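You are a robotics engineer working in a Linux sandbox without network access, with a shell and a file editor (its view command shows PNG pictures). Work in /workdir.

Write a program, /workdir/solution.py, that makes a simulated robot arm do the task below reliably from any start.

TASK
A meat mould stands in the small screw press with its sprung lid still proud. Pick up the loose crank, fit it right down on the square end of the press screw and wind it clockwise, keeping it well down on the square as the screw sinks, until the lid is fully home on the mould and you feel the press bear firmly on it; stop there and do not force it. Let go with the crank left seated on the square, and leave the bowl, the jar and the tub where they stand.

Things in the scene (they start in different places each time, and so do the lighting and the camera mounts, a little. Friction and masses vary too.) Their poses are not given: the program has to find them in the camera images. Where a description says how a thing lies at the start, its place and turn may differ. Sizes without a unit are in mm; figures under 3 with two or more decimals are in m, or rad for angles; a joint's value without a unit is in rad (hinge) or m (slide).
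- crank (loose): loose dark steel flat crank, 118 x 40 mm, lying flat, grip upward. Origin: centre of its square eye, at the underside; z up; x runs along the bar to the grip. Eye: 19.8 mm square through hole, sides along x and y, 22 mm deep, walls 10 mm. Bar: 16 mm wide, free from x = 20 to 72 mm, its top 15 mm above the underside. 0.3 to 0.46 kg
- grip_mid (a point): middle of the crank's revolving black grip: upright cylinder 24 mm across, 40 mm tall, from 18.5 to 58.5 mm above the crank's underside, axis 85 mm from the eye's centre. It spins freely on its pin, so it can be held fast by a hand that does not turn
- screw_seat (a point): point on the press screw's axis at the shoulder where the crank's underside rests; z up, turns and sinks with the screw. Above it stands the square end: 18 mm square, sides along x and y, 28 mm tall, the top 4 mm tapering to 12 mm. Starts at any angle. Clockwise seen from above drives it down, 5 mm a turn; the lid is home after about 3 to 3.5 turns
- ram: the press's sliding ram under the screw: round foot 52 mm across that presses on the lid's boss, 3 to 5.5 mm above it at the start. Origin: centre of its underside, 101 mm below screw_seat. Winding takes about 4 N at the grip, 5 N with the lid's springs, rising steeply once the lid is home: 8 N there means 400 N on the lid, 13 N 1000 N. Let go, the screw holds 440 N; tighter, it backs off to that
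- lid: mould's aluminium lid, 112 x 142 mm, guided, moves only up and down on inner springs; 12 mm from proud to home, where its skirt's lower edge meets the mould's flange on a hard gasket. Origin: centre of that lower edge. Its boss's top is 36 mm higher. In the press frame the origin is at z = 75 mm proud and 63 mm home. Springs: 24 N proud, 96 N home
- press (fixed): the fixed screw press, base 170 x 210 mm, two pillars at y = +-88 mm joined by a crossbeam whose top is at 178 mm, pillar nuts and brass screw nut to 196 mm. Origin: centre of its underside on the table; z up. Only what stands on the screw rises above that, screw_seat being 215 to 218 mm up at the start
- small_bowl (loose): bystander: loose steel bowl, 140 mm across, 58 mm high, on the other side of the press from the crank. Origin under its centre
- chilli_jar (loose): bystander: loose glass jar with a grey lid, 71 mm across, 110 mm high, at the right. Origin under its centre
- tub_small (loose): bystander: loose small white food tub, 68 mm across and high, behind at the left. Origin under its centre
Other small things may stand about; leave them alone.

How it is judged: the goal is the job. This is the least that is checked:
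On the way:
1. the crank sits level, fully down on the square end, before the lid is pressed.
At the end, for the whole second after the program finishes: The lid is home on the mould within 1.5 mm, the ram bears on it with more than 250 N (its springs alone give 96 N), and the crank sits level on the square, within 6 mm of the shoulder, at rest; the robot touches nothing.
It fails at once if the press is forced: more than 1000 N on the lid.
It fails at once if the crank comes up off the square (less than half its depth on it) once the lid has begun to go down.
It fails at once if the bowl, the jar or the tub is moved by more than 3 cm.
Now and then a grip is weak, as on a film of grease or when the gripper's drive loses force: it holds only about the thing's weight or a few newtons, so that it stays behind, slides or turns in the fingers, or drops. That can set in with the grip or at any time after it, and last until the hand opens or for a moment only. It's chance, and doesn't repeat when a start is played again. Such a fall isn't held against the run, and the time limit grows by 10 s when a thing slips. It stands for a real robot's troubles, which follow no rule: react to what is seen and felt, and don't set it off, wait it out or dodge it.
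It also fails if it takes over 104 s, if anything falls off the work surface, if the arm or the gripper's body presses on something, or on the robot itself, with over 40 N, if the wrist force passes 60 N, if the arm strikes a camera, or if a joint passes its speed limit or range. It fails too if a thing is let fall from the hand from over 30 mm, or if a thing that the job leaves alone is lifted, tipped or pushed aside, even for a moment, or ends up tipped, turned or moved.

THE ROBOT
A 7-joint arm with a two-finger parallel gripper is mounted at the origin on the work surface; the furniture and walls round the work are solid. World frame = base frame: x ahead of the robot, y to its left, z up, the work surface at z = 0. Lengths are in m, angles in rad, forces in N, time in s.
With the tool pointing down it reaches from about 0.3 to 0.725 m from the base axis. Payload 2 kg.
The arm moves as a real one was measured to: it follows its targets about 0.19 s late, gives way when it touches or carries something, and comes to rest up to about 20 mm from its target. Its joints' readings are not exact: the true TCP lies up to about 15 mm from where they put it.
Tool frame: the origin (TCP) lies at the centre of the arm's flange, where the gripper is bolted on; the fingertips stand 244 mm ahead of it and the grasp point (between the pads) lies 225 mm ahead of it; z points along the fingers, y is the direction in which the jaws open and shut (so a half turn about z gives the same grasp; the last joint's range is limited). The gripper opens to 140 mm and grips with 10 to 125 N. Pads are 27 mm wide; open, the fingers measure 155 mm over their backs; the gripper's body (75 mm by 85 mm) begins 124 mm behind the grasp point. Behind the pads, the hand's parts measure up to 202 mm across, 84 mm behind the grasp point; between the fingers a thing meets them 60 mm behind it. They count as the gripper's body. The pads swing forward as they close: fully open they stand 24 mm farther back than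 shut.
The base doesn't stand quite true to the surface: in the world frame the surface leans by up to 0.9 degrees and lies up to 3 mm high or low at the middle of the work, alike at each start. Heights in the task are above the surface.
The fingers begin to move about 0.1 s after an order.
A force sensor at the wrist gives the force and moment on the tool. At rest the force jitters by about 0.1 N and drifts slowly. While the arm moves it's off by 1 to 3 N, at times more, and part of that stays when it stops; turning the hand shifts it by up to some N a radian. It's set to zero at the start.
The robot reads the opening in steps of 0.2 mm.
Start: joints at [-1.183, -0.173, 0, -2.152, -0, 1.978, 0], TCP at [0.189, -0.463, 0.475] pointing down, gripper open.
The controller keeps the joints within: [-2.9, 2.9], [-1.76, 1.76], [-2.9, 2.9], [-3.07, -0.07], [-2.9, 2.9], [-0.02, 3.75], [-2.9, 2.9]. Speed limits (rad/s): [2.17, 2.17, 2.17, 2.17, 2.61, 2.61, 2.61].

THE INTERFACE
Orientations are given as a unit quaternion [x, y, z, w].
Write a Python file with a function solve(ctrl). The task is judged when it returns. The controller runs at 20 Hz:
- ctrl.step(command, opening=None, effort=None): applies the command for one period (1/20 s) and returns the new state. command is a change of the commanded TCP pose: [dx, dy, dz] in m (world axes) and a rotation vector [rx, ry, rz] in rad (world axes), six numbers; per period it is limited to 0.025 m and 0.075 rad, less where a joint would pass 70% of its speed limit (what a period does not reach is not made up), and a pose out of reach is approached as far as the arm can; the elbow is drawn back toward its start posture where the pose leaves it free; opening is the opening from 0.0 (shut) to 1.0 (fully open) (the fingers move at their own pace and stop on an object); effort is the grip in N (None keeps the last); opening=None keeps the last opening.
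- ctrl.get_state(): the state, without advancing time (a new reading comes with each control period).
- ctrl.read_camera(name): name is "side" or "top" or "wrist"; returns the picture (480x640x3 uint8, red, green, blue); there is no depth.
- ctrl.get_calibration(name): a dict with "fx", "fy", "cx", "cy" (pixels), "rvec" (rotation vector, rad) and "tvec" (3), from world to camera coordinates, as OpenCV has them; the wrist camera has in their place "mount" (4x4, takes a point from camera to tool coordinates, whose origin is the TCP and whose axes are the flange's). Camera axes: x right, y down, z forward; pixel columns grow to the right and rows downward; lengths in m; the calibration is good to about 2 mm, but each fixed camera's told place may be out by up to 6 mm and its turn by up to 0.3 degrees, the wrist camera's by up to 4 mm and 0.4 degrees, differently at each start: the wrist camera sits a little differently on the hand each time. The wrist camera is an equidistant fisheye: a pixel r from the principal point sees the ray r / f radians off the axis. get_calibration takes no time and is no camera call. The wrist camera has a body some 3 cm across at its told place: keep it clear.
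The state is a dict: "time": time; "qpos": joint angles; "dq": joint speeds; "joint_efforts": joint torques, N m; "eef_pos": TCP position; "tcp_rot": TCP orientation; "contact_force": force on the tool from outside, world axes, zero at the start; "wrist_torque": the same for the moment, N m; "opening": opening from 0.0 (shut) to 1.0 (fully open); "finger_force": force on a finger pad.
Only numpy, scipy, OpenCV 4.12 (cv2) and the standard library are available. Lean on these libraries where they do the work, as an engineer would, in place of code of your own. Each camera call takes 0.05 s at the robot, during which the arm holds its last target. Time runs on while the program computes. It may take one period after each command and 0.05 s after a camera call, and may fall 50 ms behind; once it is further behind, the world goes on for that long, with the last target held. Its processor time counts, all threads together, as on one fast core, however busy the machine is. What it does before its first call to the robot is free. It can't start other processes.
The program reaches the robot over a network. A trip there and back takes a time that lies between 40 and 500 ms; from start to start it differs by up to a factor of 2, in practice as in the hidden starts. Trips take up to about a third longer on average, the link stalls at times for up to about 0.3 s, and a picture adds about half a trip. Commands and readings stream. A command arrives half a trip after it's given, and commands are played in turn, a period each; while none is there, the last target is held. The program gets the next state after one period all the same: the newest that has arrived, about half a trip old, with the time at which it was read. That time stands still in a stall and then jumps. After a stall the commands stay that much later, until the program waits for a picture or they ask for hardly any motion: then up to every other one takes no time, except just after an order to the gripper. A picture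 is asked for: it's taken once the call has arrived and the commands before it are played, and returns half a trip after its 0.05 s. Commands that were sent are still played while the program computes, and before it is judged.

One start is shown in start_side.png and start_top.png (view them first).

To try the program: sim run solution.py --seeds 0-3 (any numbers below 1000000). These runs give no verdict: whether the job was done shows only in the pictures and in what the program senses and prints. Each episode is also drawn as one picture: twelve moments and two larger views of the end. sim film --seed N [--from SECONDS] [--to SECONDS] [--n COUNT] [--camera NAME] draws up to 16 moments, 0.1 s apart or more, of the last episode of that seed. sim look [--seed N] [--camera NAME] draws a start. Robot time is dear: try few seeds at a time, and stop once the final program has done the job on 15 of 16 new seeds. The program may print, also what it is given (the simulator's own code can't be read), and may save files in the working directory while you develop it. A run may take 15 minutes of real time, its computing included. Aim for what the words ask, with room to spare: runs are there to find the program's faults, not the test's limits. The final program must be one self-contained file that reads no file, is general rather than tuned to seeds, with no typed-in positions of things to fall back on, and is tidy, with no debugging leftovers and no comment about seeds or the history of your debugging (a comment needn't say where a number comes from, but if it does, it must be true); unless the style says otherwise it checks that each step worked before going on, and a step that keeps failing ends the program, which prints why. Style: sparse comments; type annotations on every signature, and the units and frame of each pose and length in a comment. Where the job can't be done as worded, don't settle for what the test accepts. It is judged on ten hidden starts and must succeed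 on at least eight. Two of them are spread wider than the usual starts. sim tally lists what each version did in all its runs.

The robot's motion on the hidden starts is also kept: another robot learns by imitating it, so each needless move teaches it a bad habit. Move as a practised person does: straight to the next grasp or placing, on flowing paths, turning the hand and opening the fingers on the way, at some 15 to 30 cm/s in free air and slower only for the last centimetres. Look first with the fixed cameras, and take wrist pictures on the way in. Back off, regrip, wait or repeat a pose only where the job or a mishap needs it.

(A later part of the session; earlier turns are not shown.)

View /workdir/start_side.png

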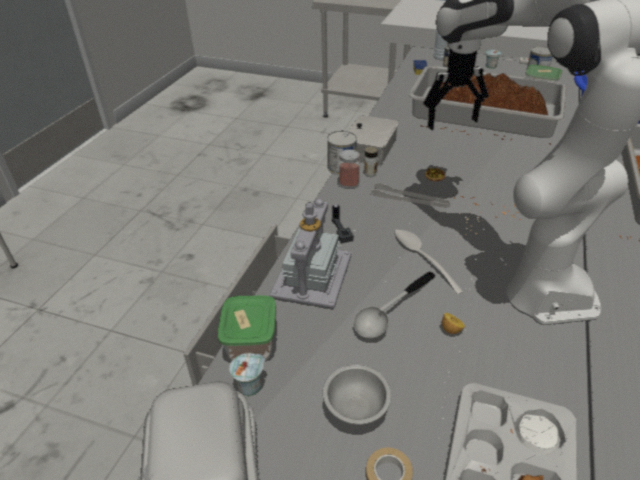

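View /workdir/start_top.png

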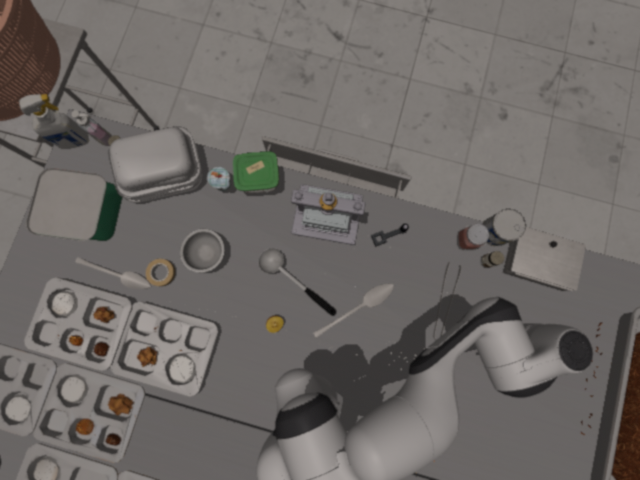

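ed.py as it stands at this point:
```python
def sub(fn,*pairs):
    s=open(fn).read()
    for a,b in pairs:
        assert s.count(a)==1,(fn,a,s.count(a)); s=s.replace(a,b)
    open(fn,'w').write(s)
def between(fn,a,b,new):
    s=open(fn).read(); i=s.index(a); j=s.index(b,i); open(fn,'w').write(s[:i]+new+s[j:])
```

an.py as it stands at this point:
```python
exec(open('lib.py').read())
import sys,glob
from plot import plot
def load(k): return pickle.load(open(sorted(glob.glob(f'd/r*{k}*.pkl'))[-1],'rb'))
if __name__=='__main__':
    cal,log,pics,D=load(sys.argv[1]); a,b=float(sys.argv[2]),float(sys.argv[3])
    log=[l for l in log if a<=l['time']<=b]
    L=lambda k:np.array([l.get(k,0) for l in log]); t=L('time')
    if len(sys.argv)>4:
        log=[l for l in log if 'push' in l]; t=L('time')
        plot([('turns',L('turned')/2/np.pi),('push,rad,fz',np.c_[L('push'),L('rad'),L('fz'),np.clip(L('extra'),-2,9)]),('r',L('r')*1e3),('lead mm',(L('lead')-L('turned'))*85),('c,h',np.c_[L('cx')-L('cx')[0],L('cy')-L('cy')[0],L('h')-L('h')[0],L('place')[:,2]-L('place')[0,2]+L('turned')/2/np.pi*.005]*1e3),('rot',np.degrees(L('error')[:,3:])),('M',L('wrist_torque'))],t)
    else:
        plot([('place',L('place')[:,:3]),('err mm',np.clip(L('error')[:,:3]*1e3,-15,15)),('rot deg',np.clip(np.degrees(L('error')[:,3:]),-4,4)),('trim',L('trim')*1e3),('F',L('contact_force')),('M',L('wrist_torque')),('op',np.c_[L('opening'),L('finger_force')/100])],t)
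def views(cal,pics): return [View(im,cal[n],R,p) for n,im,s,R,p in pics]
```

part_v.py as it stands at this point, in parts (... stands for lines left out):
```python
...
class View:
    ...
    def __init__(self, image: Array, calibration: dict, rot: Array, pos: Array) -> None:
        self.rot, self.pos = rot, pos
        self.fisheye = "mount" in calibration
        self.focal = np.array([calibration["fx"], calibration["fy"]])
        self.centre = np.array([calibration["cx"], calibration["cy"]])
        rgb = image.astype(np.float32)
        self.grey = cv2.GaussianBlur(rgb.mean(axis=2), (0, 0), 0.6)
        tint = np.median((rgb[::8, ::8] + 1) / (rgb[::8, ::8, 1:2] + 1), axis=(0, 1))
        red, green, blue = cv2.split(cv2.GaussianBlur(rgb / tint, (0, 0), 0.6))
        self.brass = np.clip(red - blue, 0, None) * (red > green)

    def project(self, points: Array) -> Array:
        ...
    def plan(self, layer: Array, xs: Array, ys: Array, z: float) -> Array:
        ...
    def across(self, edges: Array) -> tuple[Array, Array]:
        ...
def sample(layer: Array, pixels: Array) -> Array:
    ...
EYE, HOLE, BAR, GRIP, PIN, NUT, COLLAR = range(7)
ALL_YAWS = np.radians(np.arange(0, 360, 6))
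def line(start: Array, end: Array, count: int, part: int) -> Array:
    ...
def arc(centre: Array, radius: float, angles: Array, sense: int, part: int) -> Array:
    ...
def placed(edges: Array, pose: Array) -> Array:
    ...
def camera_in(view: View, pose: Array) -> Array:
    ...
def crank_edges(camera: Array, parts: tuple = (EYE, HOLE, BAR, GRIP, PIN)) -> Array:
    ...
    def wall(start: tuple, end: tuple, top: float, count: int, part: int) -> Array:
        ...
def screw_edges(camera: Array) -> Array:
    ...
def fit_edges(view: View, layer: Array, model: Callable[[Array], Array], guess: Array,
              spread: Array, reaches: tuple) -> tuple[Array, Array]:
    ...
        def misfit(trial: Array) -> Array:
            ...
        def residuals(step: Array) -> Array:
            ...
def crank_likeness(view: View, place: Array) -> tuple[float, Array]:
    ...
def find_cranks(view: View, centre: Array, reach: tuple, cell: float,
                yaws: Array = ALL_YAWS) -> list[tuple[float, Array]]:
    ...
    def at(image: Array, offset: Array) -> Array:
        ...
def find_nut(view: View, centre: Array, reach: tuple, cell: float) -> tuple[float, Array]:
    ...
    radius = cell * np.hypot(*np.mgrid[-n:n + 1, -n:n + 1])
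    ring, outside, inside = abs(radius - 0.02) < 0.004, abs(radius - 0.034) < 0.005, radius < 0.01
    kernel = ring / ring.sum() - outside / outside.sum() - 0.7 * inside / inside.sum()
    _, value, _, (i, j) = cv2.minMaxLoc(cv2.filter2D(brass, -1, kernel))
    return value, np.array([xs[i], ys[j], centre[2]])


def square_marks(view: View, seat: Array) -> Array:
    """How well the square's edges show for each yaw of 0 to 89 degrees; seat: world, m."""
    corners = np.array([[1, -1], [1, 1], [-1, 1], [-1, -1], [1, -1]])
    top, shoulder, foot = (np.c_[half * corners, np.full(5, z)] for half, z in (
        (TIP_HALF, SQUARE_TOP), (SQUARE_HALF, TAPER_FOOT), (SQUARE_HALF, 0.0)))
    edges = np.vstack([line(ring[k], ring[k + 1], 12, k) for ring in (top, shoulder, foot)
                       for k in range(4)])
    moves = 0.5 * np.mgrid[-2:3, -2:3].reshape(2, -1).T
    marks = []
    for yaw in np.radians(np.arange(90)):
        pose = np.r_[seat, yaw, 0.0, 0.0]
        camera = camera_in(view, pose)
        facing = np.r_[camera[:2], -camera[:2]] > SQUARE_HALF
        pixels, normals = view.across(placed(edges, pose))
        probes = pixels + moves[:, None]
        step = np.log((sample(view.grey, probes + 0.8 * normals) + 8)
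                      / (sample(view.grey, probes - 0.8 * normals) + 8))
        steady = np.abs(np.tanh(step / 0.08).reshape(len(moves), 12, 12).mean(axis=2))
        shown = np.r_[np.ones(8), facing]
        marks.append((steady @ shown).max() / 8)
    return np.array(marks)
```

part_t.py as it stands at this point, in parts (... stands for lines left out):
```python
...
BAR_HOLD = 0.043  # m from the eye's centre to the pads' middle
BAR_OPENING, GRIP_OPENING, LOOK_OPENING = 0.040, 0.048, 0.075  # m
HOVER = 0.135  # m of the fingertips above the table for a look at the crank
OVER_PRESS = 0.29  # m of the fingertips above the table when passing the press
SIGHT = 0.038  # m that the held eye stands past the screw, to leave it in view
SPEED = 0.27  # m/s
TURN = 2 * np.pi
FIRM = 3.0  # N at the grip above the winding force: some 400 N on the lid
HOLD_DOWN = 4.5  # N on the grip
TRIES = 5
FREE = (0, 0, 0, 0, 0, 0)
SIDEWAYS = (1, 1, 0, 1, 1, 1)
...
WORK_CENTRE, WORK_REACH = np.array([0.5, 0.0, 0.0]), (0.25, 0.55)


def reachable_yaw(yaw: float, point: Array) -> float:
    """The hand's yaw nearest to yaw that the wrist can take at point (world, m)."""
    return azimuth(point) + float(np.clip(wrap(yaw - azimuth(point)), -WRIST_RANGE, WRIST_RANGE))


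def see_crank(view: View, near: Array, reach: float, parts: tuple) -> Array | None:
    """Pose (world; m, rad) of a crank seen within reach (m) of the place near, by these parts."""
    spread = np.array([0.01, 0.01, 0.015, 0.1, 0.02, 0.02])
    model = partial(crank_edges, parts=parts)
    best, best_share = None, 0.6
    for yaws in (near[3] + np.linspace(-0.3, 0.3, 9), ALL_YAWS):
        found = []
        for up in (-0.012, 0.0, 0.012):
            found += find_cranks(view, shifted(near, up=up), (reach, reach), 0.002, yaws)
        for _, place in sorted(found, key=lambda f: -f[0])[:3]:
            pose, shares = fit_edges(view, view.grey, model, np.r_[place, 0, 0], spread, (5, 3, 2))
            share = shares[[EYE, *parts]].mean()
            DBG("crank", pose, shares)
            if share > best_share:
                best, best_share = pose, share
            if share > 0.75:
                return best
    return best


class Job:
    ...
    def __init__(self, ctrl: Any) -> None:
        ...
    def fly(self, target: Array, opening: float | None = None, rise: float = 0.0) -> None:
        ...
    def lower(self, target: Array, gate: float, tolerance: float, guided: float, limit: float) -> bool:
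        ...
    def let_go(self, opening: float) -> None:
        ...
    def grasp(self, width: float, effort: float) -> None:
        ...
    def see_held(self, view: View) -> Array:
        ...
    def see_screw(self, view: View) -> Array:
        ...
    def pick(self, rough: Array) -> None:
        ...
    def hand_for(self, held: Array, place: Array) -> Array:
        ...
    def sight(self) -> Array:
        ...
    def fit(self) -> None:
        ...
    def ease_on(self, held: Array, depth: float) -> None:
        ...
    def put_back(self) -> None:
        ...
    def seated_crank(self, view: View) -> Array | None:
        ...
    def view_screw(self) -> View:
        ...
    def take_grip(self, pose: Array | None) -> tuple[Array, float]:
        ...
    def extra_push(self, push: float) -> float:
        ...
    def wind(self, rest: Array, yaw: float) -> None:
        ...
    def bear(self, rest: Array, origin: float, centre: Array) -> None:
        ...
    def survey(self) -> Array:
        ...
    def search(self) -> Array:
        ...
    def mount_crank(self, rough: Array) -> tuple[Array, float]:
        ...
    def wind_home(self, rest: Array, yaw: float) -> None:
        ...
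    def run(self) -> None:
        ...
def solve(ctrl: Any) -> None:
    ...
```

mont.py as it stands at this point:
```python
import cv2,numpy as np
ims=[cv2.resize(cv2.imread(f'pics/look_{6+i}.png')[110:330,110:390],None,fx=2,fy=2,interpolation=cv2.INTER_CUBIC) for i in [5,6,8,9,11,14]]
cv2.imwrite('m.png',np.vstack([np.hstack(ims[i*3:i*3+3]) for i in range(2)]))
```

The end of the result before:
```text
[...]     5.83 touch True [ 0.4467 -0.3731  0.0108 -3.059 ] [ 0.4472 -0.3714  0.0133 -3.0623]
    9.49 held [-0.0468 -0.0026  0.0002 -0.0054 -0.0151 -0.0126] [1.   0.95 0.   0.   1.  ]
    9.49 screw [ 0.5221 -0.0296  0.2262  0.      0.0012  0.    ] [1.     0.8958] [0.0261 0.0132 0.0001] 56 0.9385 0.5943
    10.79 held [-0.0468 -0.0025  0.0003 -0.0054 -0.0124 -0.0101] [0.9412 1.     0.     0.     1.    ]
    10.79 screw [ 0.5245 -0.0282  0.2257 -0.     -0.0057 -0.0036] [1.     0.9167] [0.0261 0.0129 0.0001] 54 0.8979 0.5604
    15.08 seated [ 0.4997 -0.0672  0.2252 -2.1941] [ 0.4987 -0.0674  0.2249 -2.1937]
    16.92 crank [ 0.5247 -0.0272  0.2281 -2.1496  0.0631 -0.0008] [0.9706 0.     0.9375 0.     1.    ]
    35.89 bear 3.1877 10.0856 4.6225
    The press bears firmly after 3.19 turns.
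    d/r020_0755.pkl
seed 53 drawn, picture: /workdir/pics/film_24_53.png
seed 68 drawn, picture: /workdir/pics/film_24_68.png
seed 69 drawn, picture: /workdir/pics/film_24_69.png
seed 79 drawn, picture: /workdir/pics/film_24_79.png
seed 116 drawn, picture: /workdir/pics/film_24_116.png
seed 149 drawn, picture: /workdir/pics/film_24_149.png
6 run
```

```bash
cd /workdir; sim film --seed 79 --from 5.5 --to 9 --n 6 --camera side; sim film --seed 69 --from 3.4 --to 5.9 --n 6 --camera side; sim film --seed 79 --from 5.5 --to 9 --n 6 --camera wrist; python3 an.py 016_ 0 34; cp p.png p2.png; python3 an.py 018_ 2 12
cat > t8.py <<'E'
exec(open('an.py').read().replace("__name__=='__main__'","0"))
o=[]
for k in '016','018':
    cal,log,pics,D=load(k+'_'); o+=[cv2.resize(pics[0][1][120:300,270:510,::-1],(640,480),interpolation=cv2.INTER_CUBIC)]+[p[1][...,::-1] for p in pics[1:3]]
mont(o,3)
E
python3 t8.py
```

View /workdir/m.png

View /workdir/p2.png

View /workdir/p.png

```text
picture: /workdir/pics/part_0_79.png
picture: /workdir/pics/part_1_69.png
picture: /workdir/pics/part_2_79.png
```

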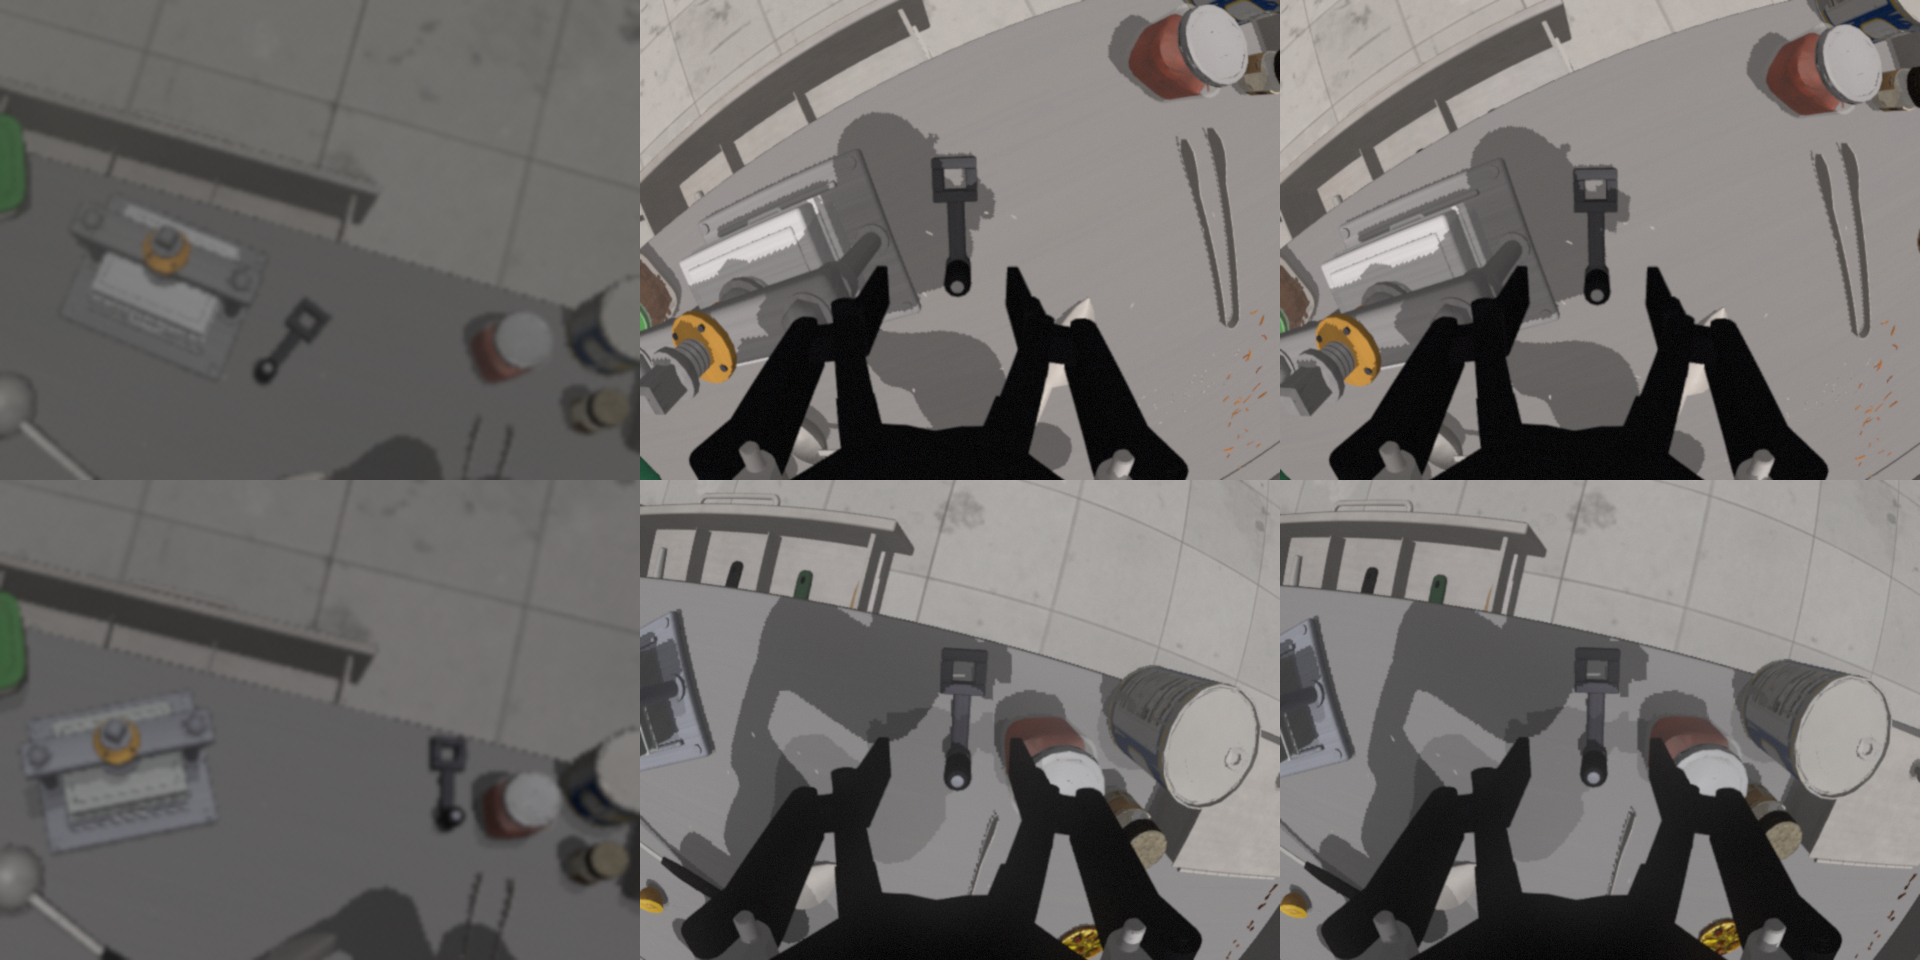

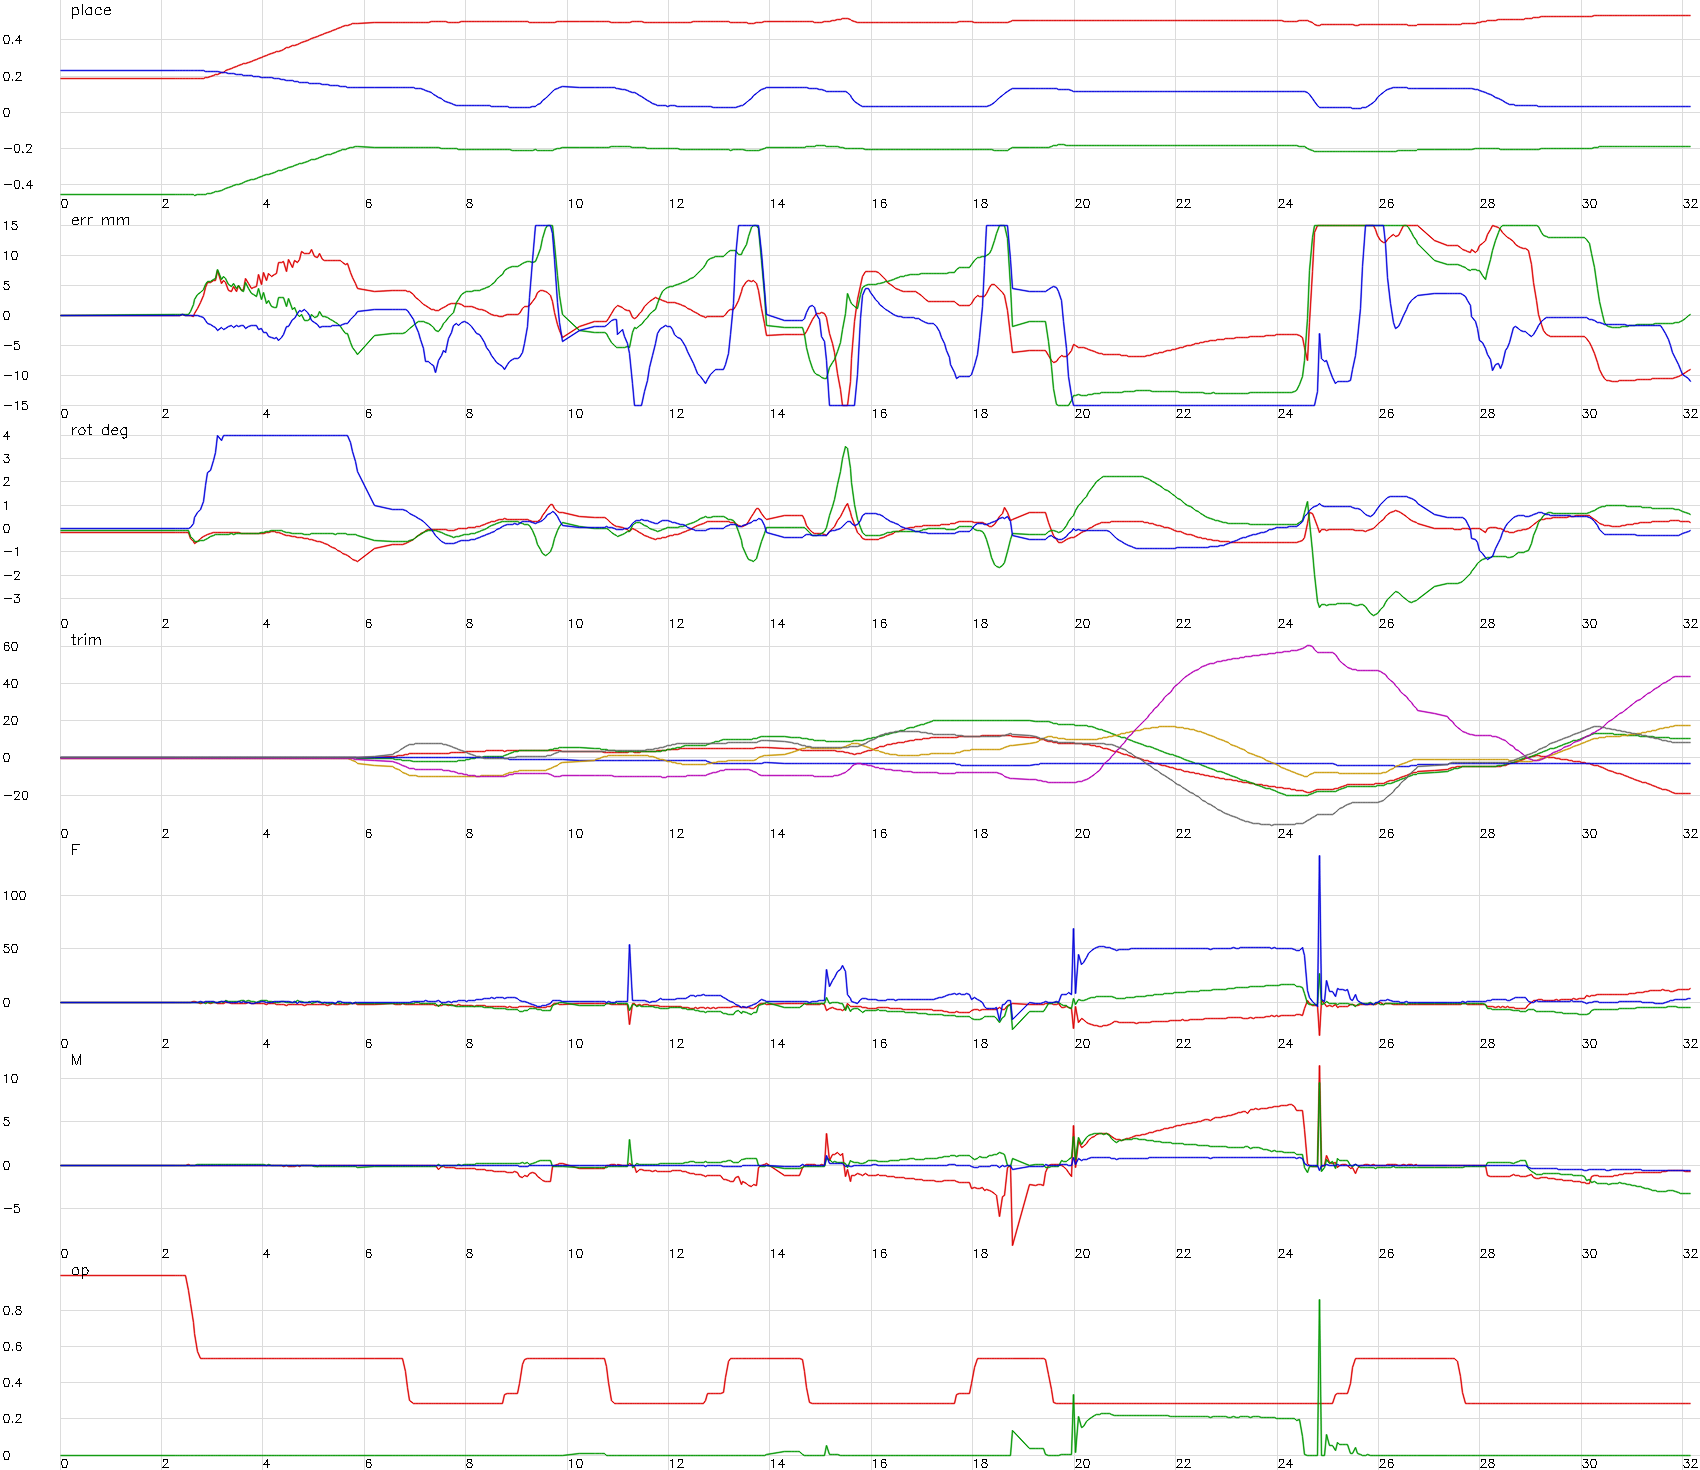

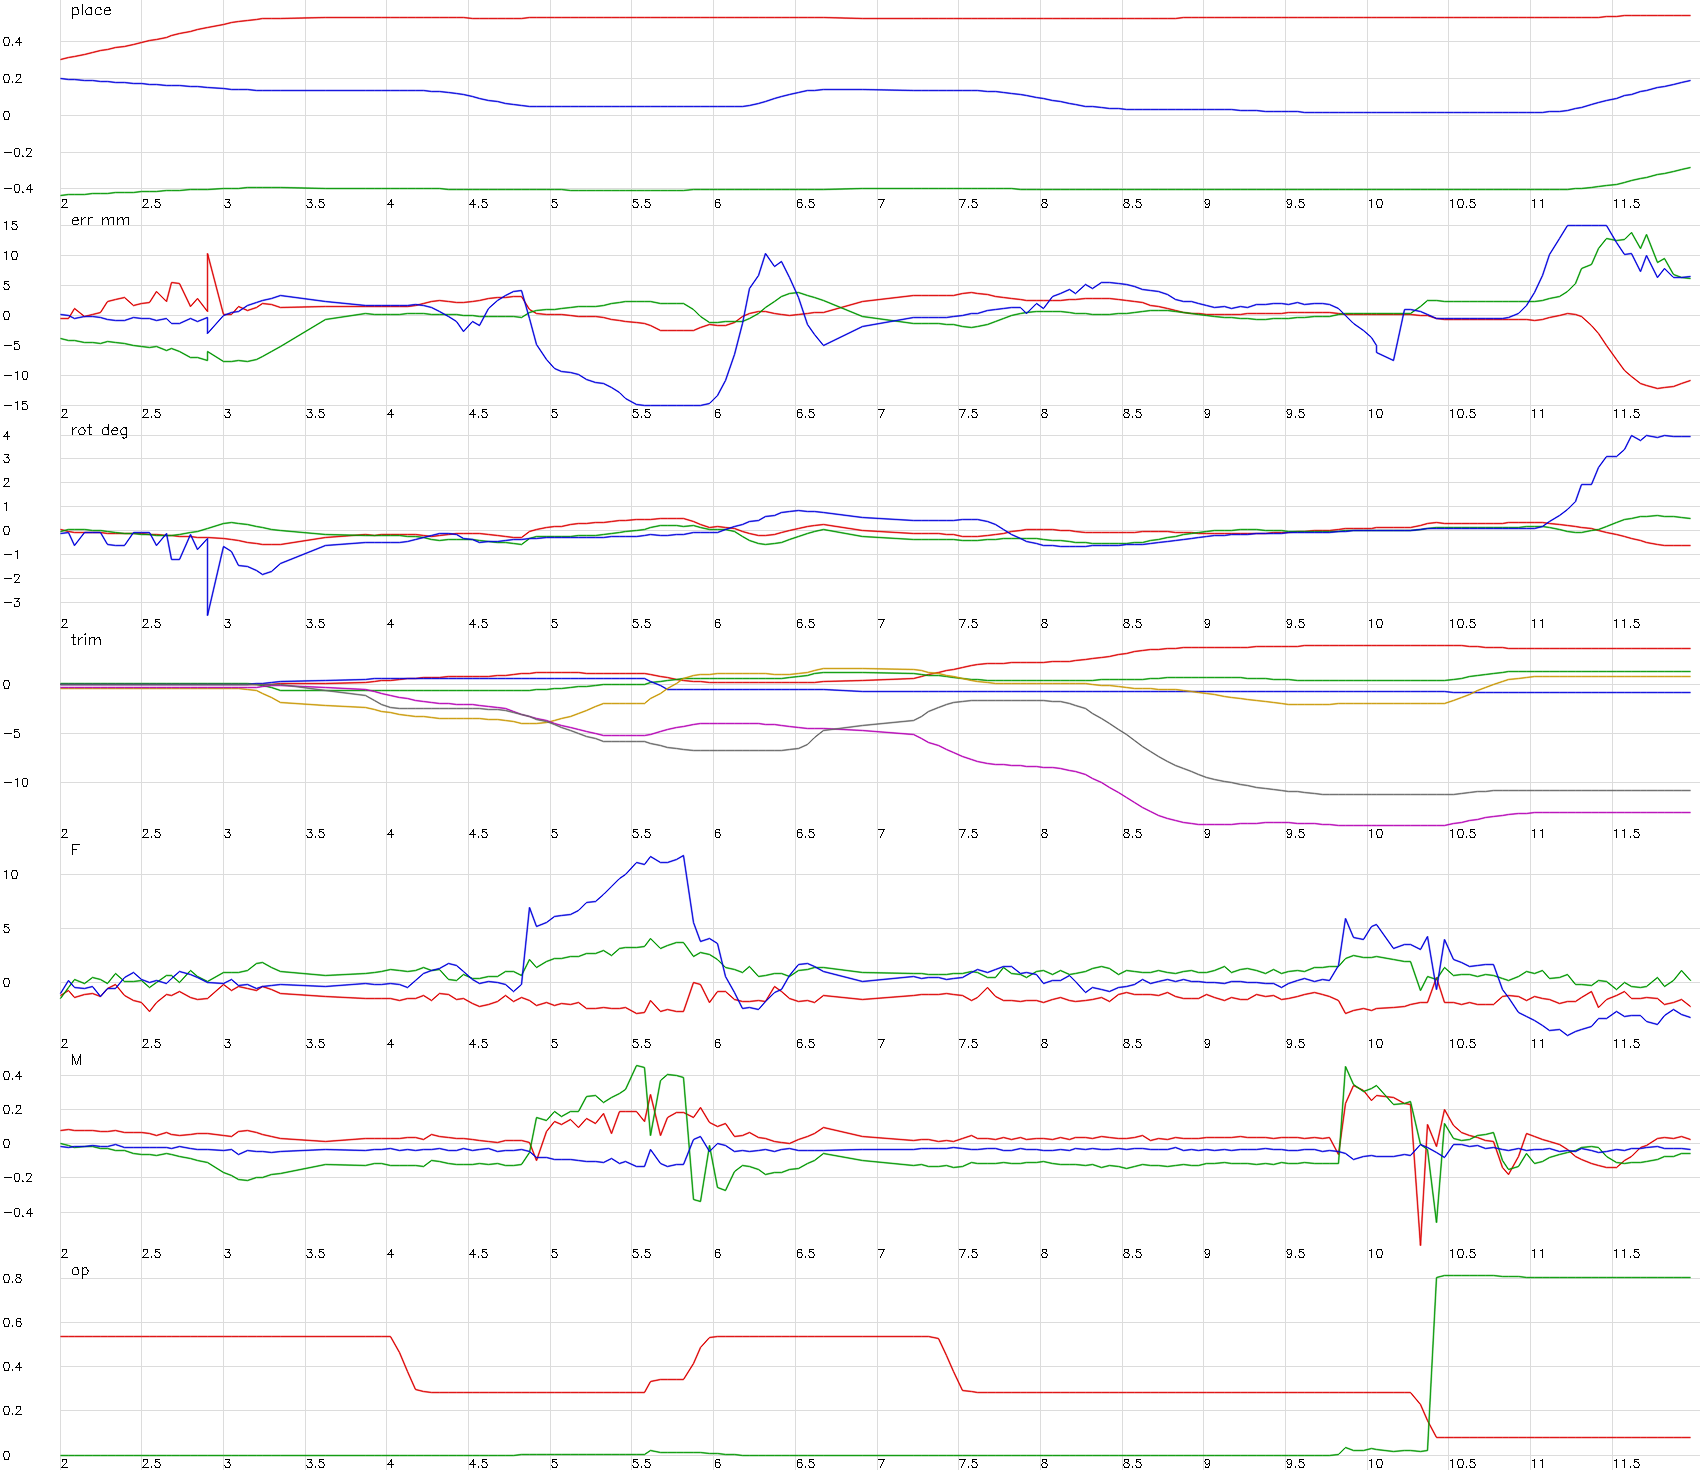

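```bash
cd /workdir; python3 - <<'E'
from ed import *
sub('part_v.py',
("        self.brass = np.clip(red - blue, 0, None) * (red > green)\n","        self.brass = np.clip(red - blue, 0, None) * (red > green)\n        self.colour = np.abs(red - green) + np.abs(green - blue)\n"),
("def square_marks(",'''def find_clutter(view: View, place: Array) -> Array:
    """Points [x, y] (world, m) near a place that are too bright or coloured to be the table."""
    xs, ys = (place[k] + np.arange(-0.18, 0.18, 0.003) for k in (0, 1))
    grey, colour = (view.plan(layer, xs, ys, 0.03) for layer in (view.grey, view.colour))
    table = np.median(view.plan(view.grey, *np.linspace((0.25, -0.3), (0.5, 0.3), 60).T, 0.0))
    mask = (grey > 1.35 * table) | (colour > 0.25 * grey + 5)
    rows, columns = np.nonzero(cv2.morphologyEx(mask.astype(np.uint8), cv2.MORPH_OPEN, np.ones((4, 4))))
    return np.c_[xs[columns], ys[rows]]


def square_marks('''))
sub('part_t.py',("def see_crank(",'''def clearing_roll(hand: Array, obstacles: Array) -> float:
    """The least roll (rad, about the hand's x) that clears obstacles with the hand at a place.

    obstacles: rows [x, y] (world, m) and height above the table (m).
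    """
    along, aside = ((obstacles[:, :2] - hand[:2]) @ rot_z(hand[3])[:2, :2]).T
    heights = np.linspace(0, 1, 12) * obstacles[:, 2:]
    widths = np.interp(heights, *HAND_OUTLINE)

    def clearance(roll: float) -> float:
        reach = (widths - np.sign(aside)[:, None] * np.tan(roll) * heights).max(axis=1)
        gaps = np.maximum(np.abs(aside) - reach, np.abs(along) - HAND_DEPTH)
        return min(gaps.min(), 0.015)

    return max(np.linspace(-0.24, 0.24, 13), key=lambda roll: clearance(roll) - 0.005 * abs(roll))


def see_crank('''),
("TRIES = 5\n","""TRIES = 5
# The hand at BAR_OPENING, m: heights above the fingertips, half widths there, and half depth.
HAND_OUTLINE, HAND_DEPTH = ((0.0, 0.05, 0.072, 0.163), (0.028, 0.038, 0.052, 0.067)), 0.018
CLUTTER_HEIGHT, PRESS_RADIUS = 0.11, 0.11  # m
"""))
E
cat > t9.py <<'E'
exec(open('lib.py').read()); exec(open('part_t.py').read().split('class Job')[0])
cal,log,pics=pickle.load(open('d/e1.pkl','rb')); o=[]
for i in range(160):
    im=cv2.imread(f'pics/look_{6+i}.png')[...,::-1].copy(); v=mkview(cal,'top',im,None)
    p=find_cranks(v,np.array([.5,0,0]),(.24,.52),.003)[0][1]; n=find_nut(v,np.array([.52,0,.2]),(.22,.3),.002)[1]
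    b=shifted(p,.043); c=find_clutter(v,b); c=c[np.linalg.norm(c-n[:2],axis=1)>.16]
    ring=arc(n,.11,np.arange(72)*np.pi/36,1,0)[:,:2]
    ob=np.r_[np.c_[c,np.full(len(c),.11)],np.c_[ring,np.full(72,.196)]]
    r=clearing_roll(b,ob)
    if abs(r)>.01 or i in (149,60,113,72,53,20,23,11,30,51):
        d=draw(im,v,np.c_[ob[:,:2],np.full(len(ob),.03)][::2],v.project(b[:3]),55,260,1.4); cv2.putText(d,f'{i} {r:.2f}',(0,14),0,.55,(0,255,255)); o.append(d)
mont(o,7)
E
python3 t9.py; cp m.png m2.png
cat > t10.py <<'E'
exec(open('an.py').read().replace("__name__=='__main__'","0"))
o=[];err=[]
for f in sorted(glob.glob('d/r*.pkl'))[1:]:
    cal,log,pics,D=pickle.load(open(f,'rb')); V=views(cal,pics)
    tr=[x[2][3] for x in D if x[1]=='on screw' and x[2] is not None]
    if not tr: continue
    res=[]
    for v,p in zip(V,pics):
        for x in D:
            if x[1]=='screw' and abs(x[0]-p[2]['time'])<.011:
                m=square_marks(v,x[2][:3]); y=gaussian_filter1d(m,2.,mode='wrap').argmax()
                res.append(round(np.degrees(wrap(np.radians(y)-tr[0],np.pi/2)),1))
                c=np.array([[1,-1],[1,1],[-1,1],[-1,-1]]); E=np.r_[np.c_[c*.006,[.028]*4],np.c_[c*.009,[.024]*4]]@rot_z(np.radians(y)).T+x[2][:3]
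                d=draw(p[1],v,E,v.project(x[2][:3]),26,230,1.3); cv2.putText(d,f'{f[3:6]} {res[-1]}',(0,14),0,.55,(255,0,0)); o.append(d)
    print(f,res)
mont(o,8)
E
python3 t10.py
```

View /workdir/m2.png

View /workdir/m.png

```text
d/r001_6967.pkl [np.float64(-0.7), np.float64(-1.7)]
d/r002_4536.pkl [np.float64(-2.1), np.float64(-0.1)]
d/r003_8609.pkl [np.float64(-0.8), np.float64(-0.8)]
d/r004_8074.pkl [np.float64(1.1), np.float64(1.1)]
d/r005_8973.pkl [np.float64(-0.3), np.float64(-2.3)]
d/r006_6584.pkl [np.float64(0.5), np.float64(-0.5)]
d/r007_0219.pkl [np.float64(-2.1), np.float64(-1.1)]
d/r008_1105.pkl [np.float64(0.6), np.float64(0.6)]
d/r009_1098.pkl [np.float64(-1.5), np.float64(-1.5)]
d/r010_4475.pkl [np.float64(-0.8), np.float64(0.2)]
d/r011_1999.pkl [np.float64(-0.6), np.float64(-0.6)]
d/r012_2996.pkl [np.float64(-1.1), np.float64(-0.1)]
d/r013_0317.pkl [np.float64(0.4), np.float64(-2.6)]
d/r014_1451.pkl [np.float64(0.3), np.float64(-0.7)]
d/r015_8044.pkl [np.float64(-0.5), np.float64(-0.5)]
d/r017_7778.pkl [np.float64(-3.0), np.float64(-2.0)]
d/r018_2031.pkl [np.float64(-0.7), np.float64(2.3)]
d/r019_4494.pkl [np.float64(0.2), np.float64(-1.8)]
d/r020_0755.pkl [np.float64(-0.8), np.float64(-2.8)]
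d/r021_3865.pkl [np.float64(-7.9), np.float64(3.1)]
```

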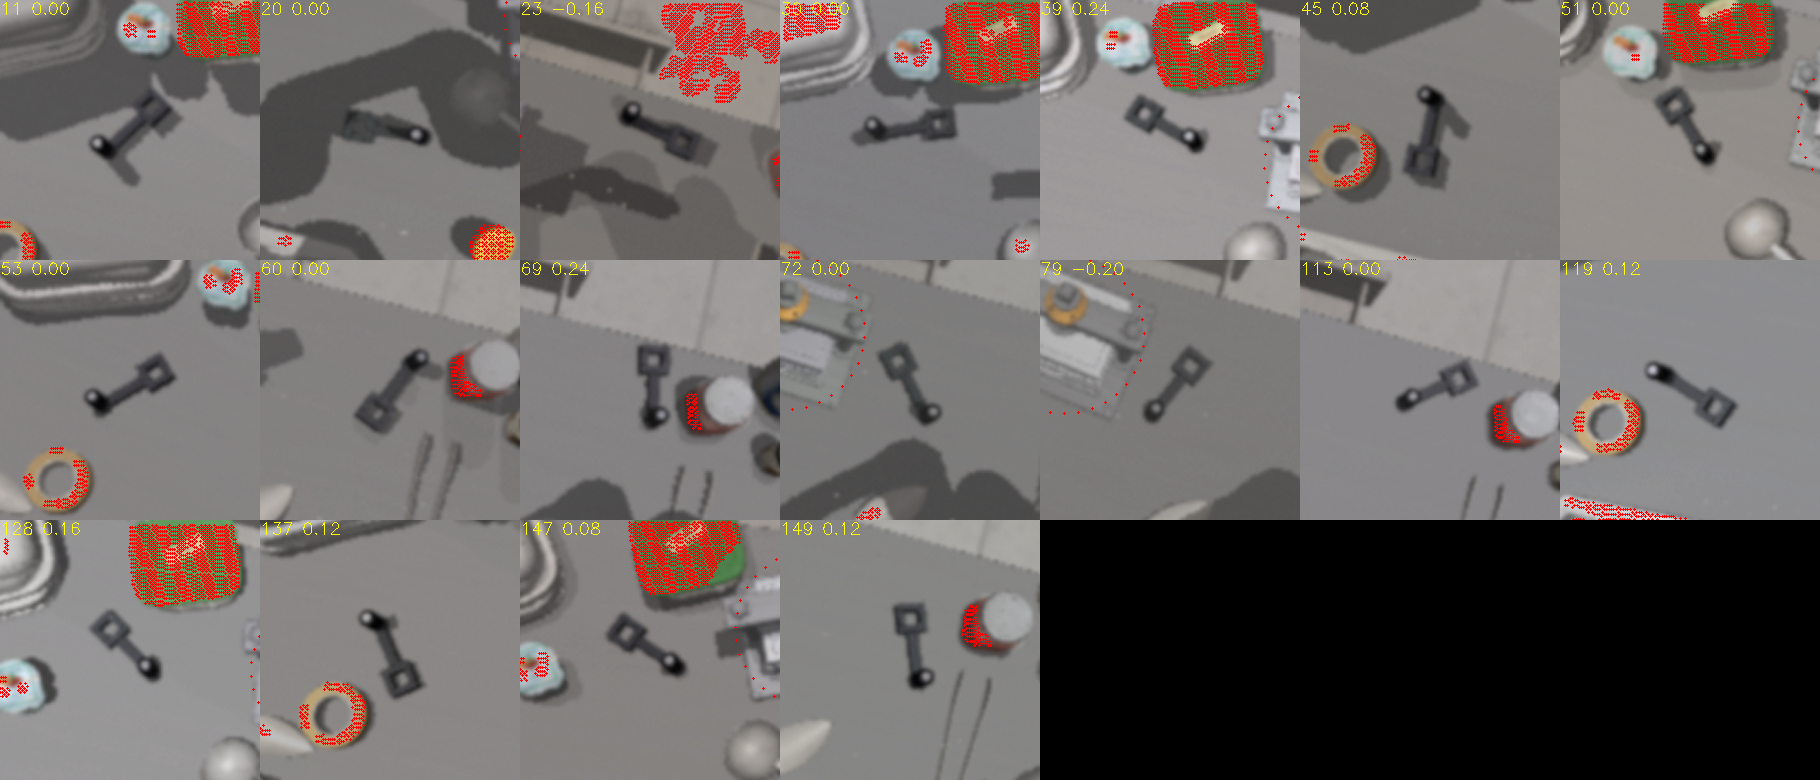

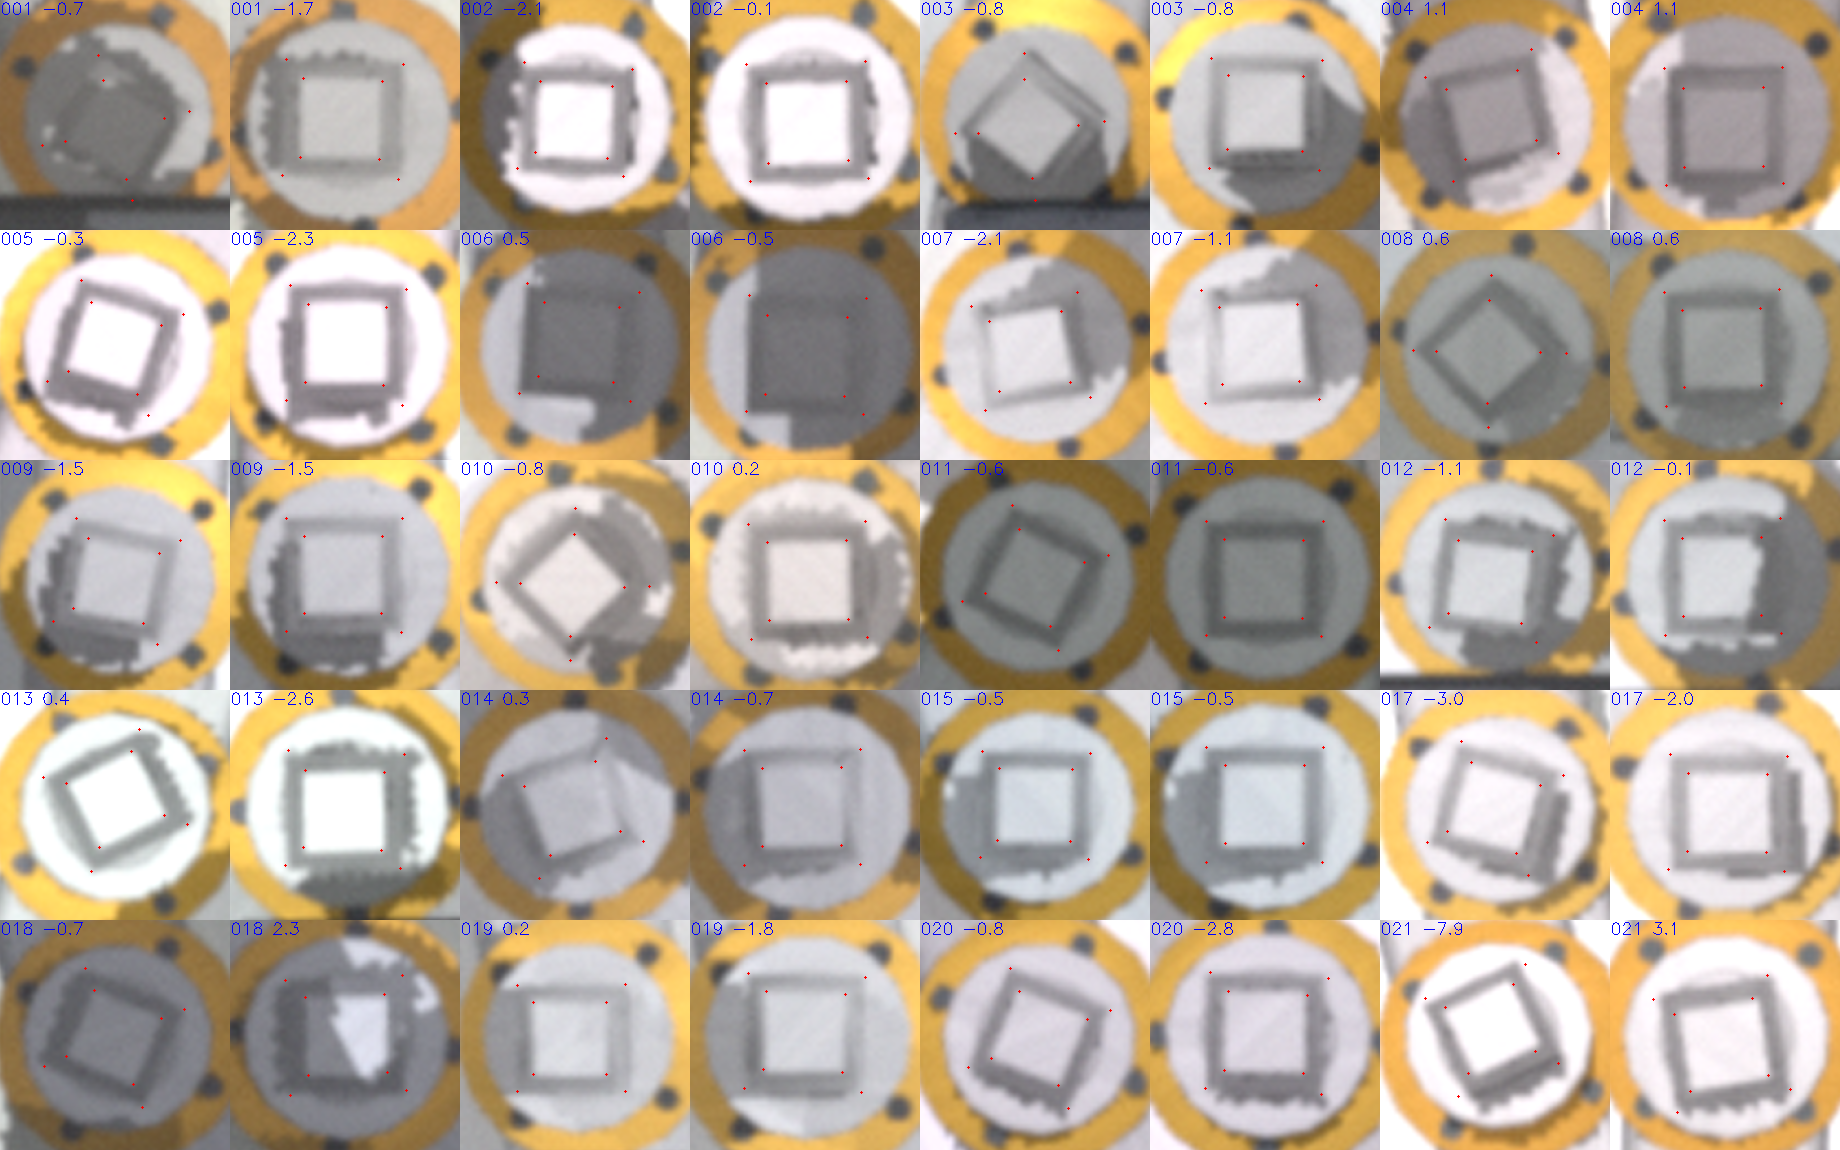

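```bash
cd /workdir; python3 - <<'E'
from ed import *
sub('part_v.py',("np.abs(np.tanh(step / 0.08).reshape(len(moves), 12, 12).mean(axis=2))","np.abs(np.arcsinh(step / 0.08).reshape(len(moves), 12, 12).mean(axis=2))"),
("(grey > 1.35 * table) | (colour > 0.25 * grey + 5)","(grey > 1.35 * table) | (colour > 0.12 * grey + 8)"),
("    table = np.median(view.plan(view.grey, *np.linspace((0.25, -0.3), (0.5, 0.3), 60).T, 0.0))\n","    table = np.percentile(grey[30:-30, 30:-30], 60)\n"),
("(grey > 1.35 * table)","(grey > 1.3 * table)"))
E
python3 t10.py | sed 's/np.float64//g'; python3 t9.py
```

View /workdir/m.png

```text
d/r001_6967.pkl [(-0.7), (-0.7)]
d/r002_4536.pkl [(-1.1), (-0.1)]
d/r003_8609.pkl [(-0.8), (-0.8)]
d/r004_8074.pkl [(1.1), (1.1)]
d/r005_8973.pkl [(-0.3), (-0.3)]
d/r006_6584.pkl [(0.5), (-0.5)]
d/r007_0219.pkl [(-1.1), (-1.1)]
d/r008_1105.pkl [(0.6), (0.6)]
d/r009_1098.pkl [(-1.5), (-0.5)]
d/r010_4475.pkl [(-0.8), (0.2)]
d/r011_1999.pkl [(-0.6), (-0.6)]
d/r012_2996.pkl [(-0.1), (-0.1)]
d/r013_0317.pkl [(0.4), (0.4)]
d/r014_1451.pkl [(0.3), (0.3)]
d/r015_8044.pkl [(-0.5), (-0.5)]
d/r017_7778.pkl [(-2.0), (-1.0)]
d/r018_2031.pkl [(-0.7), (0.3)]
d/r019_4494.pkl [(0.2), (-1.8)]
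d/r020_0755.pkl [(-0.8), (-0.8)]
d/r021_3865.pkl [(-6.9), (1.1)]
```

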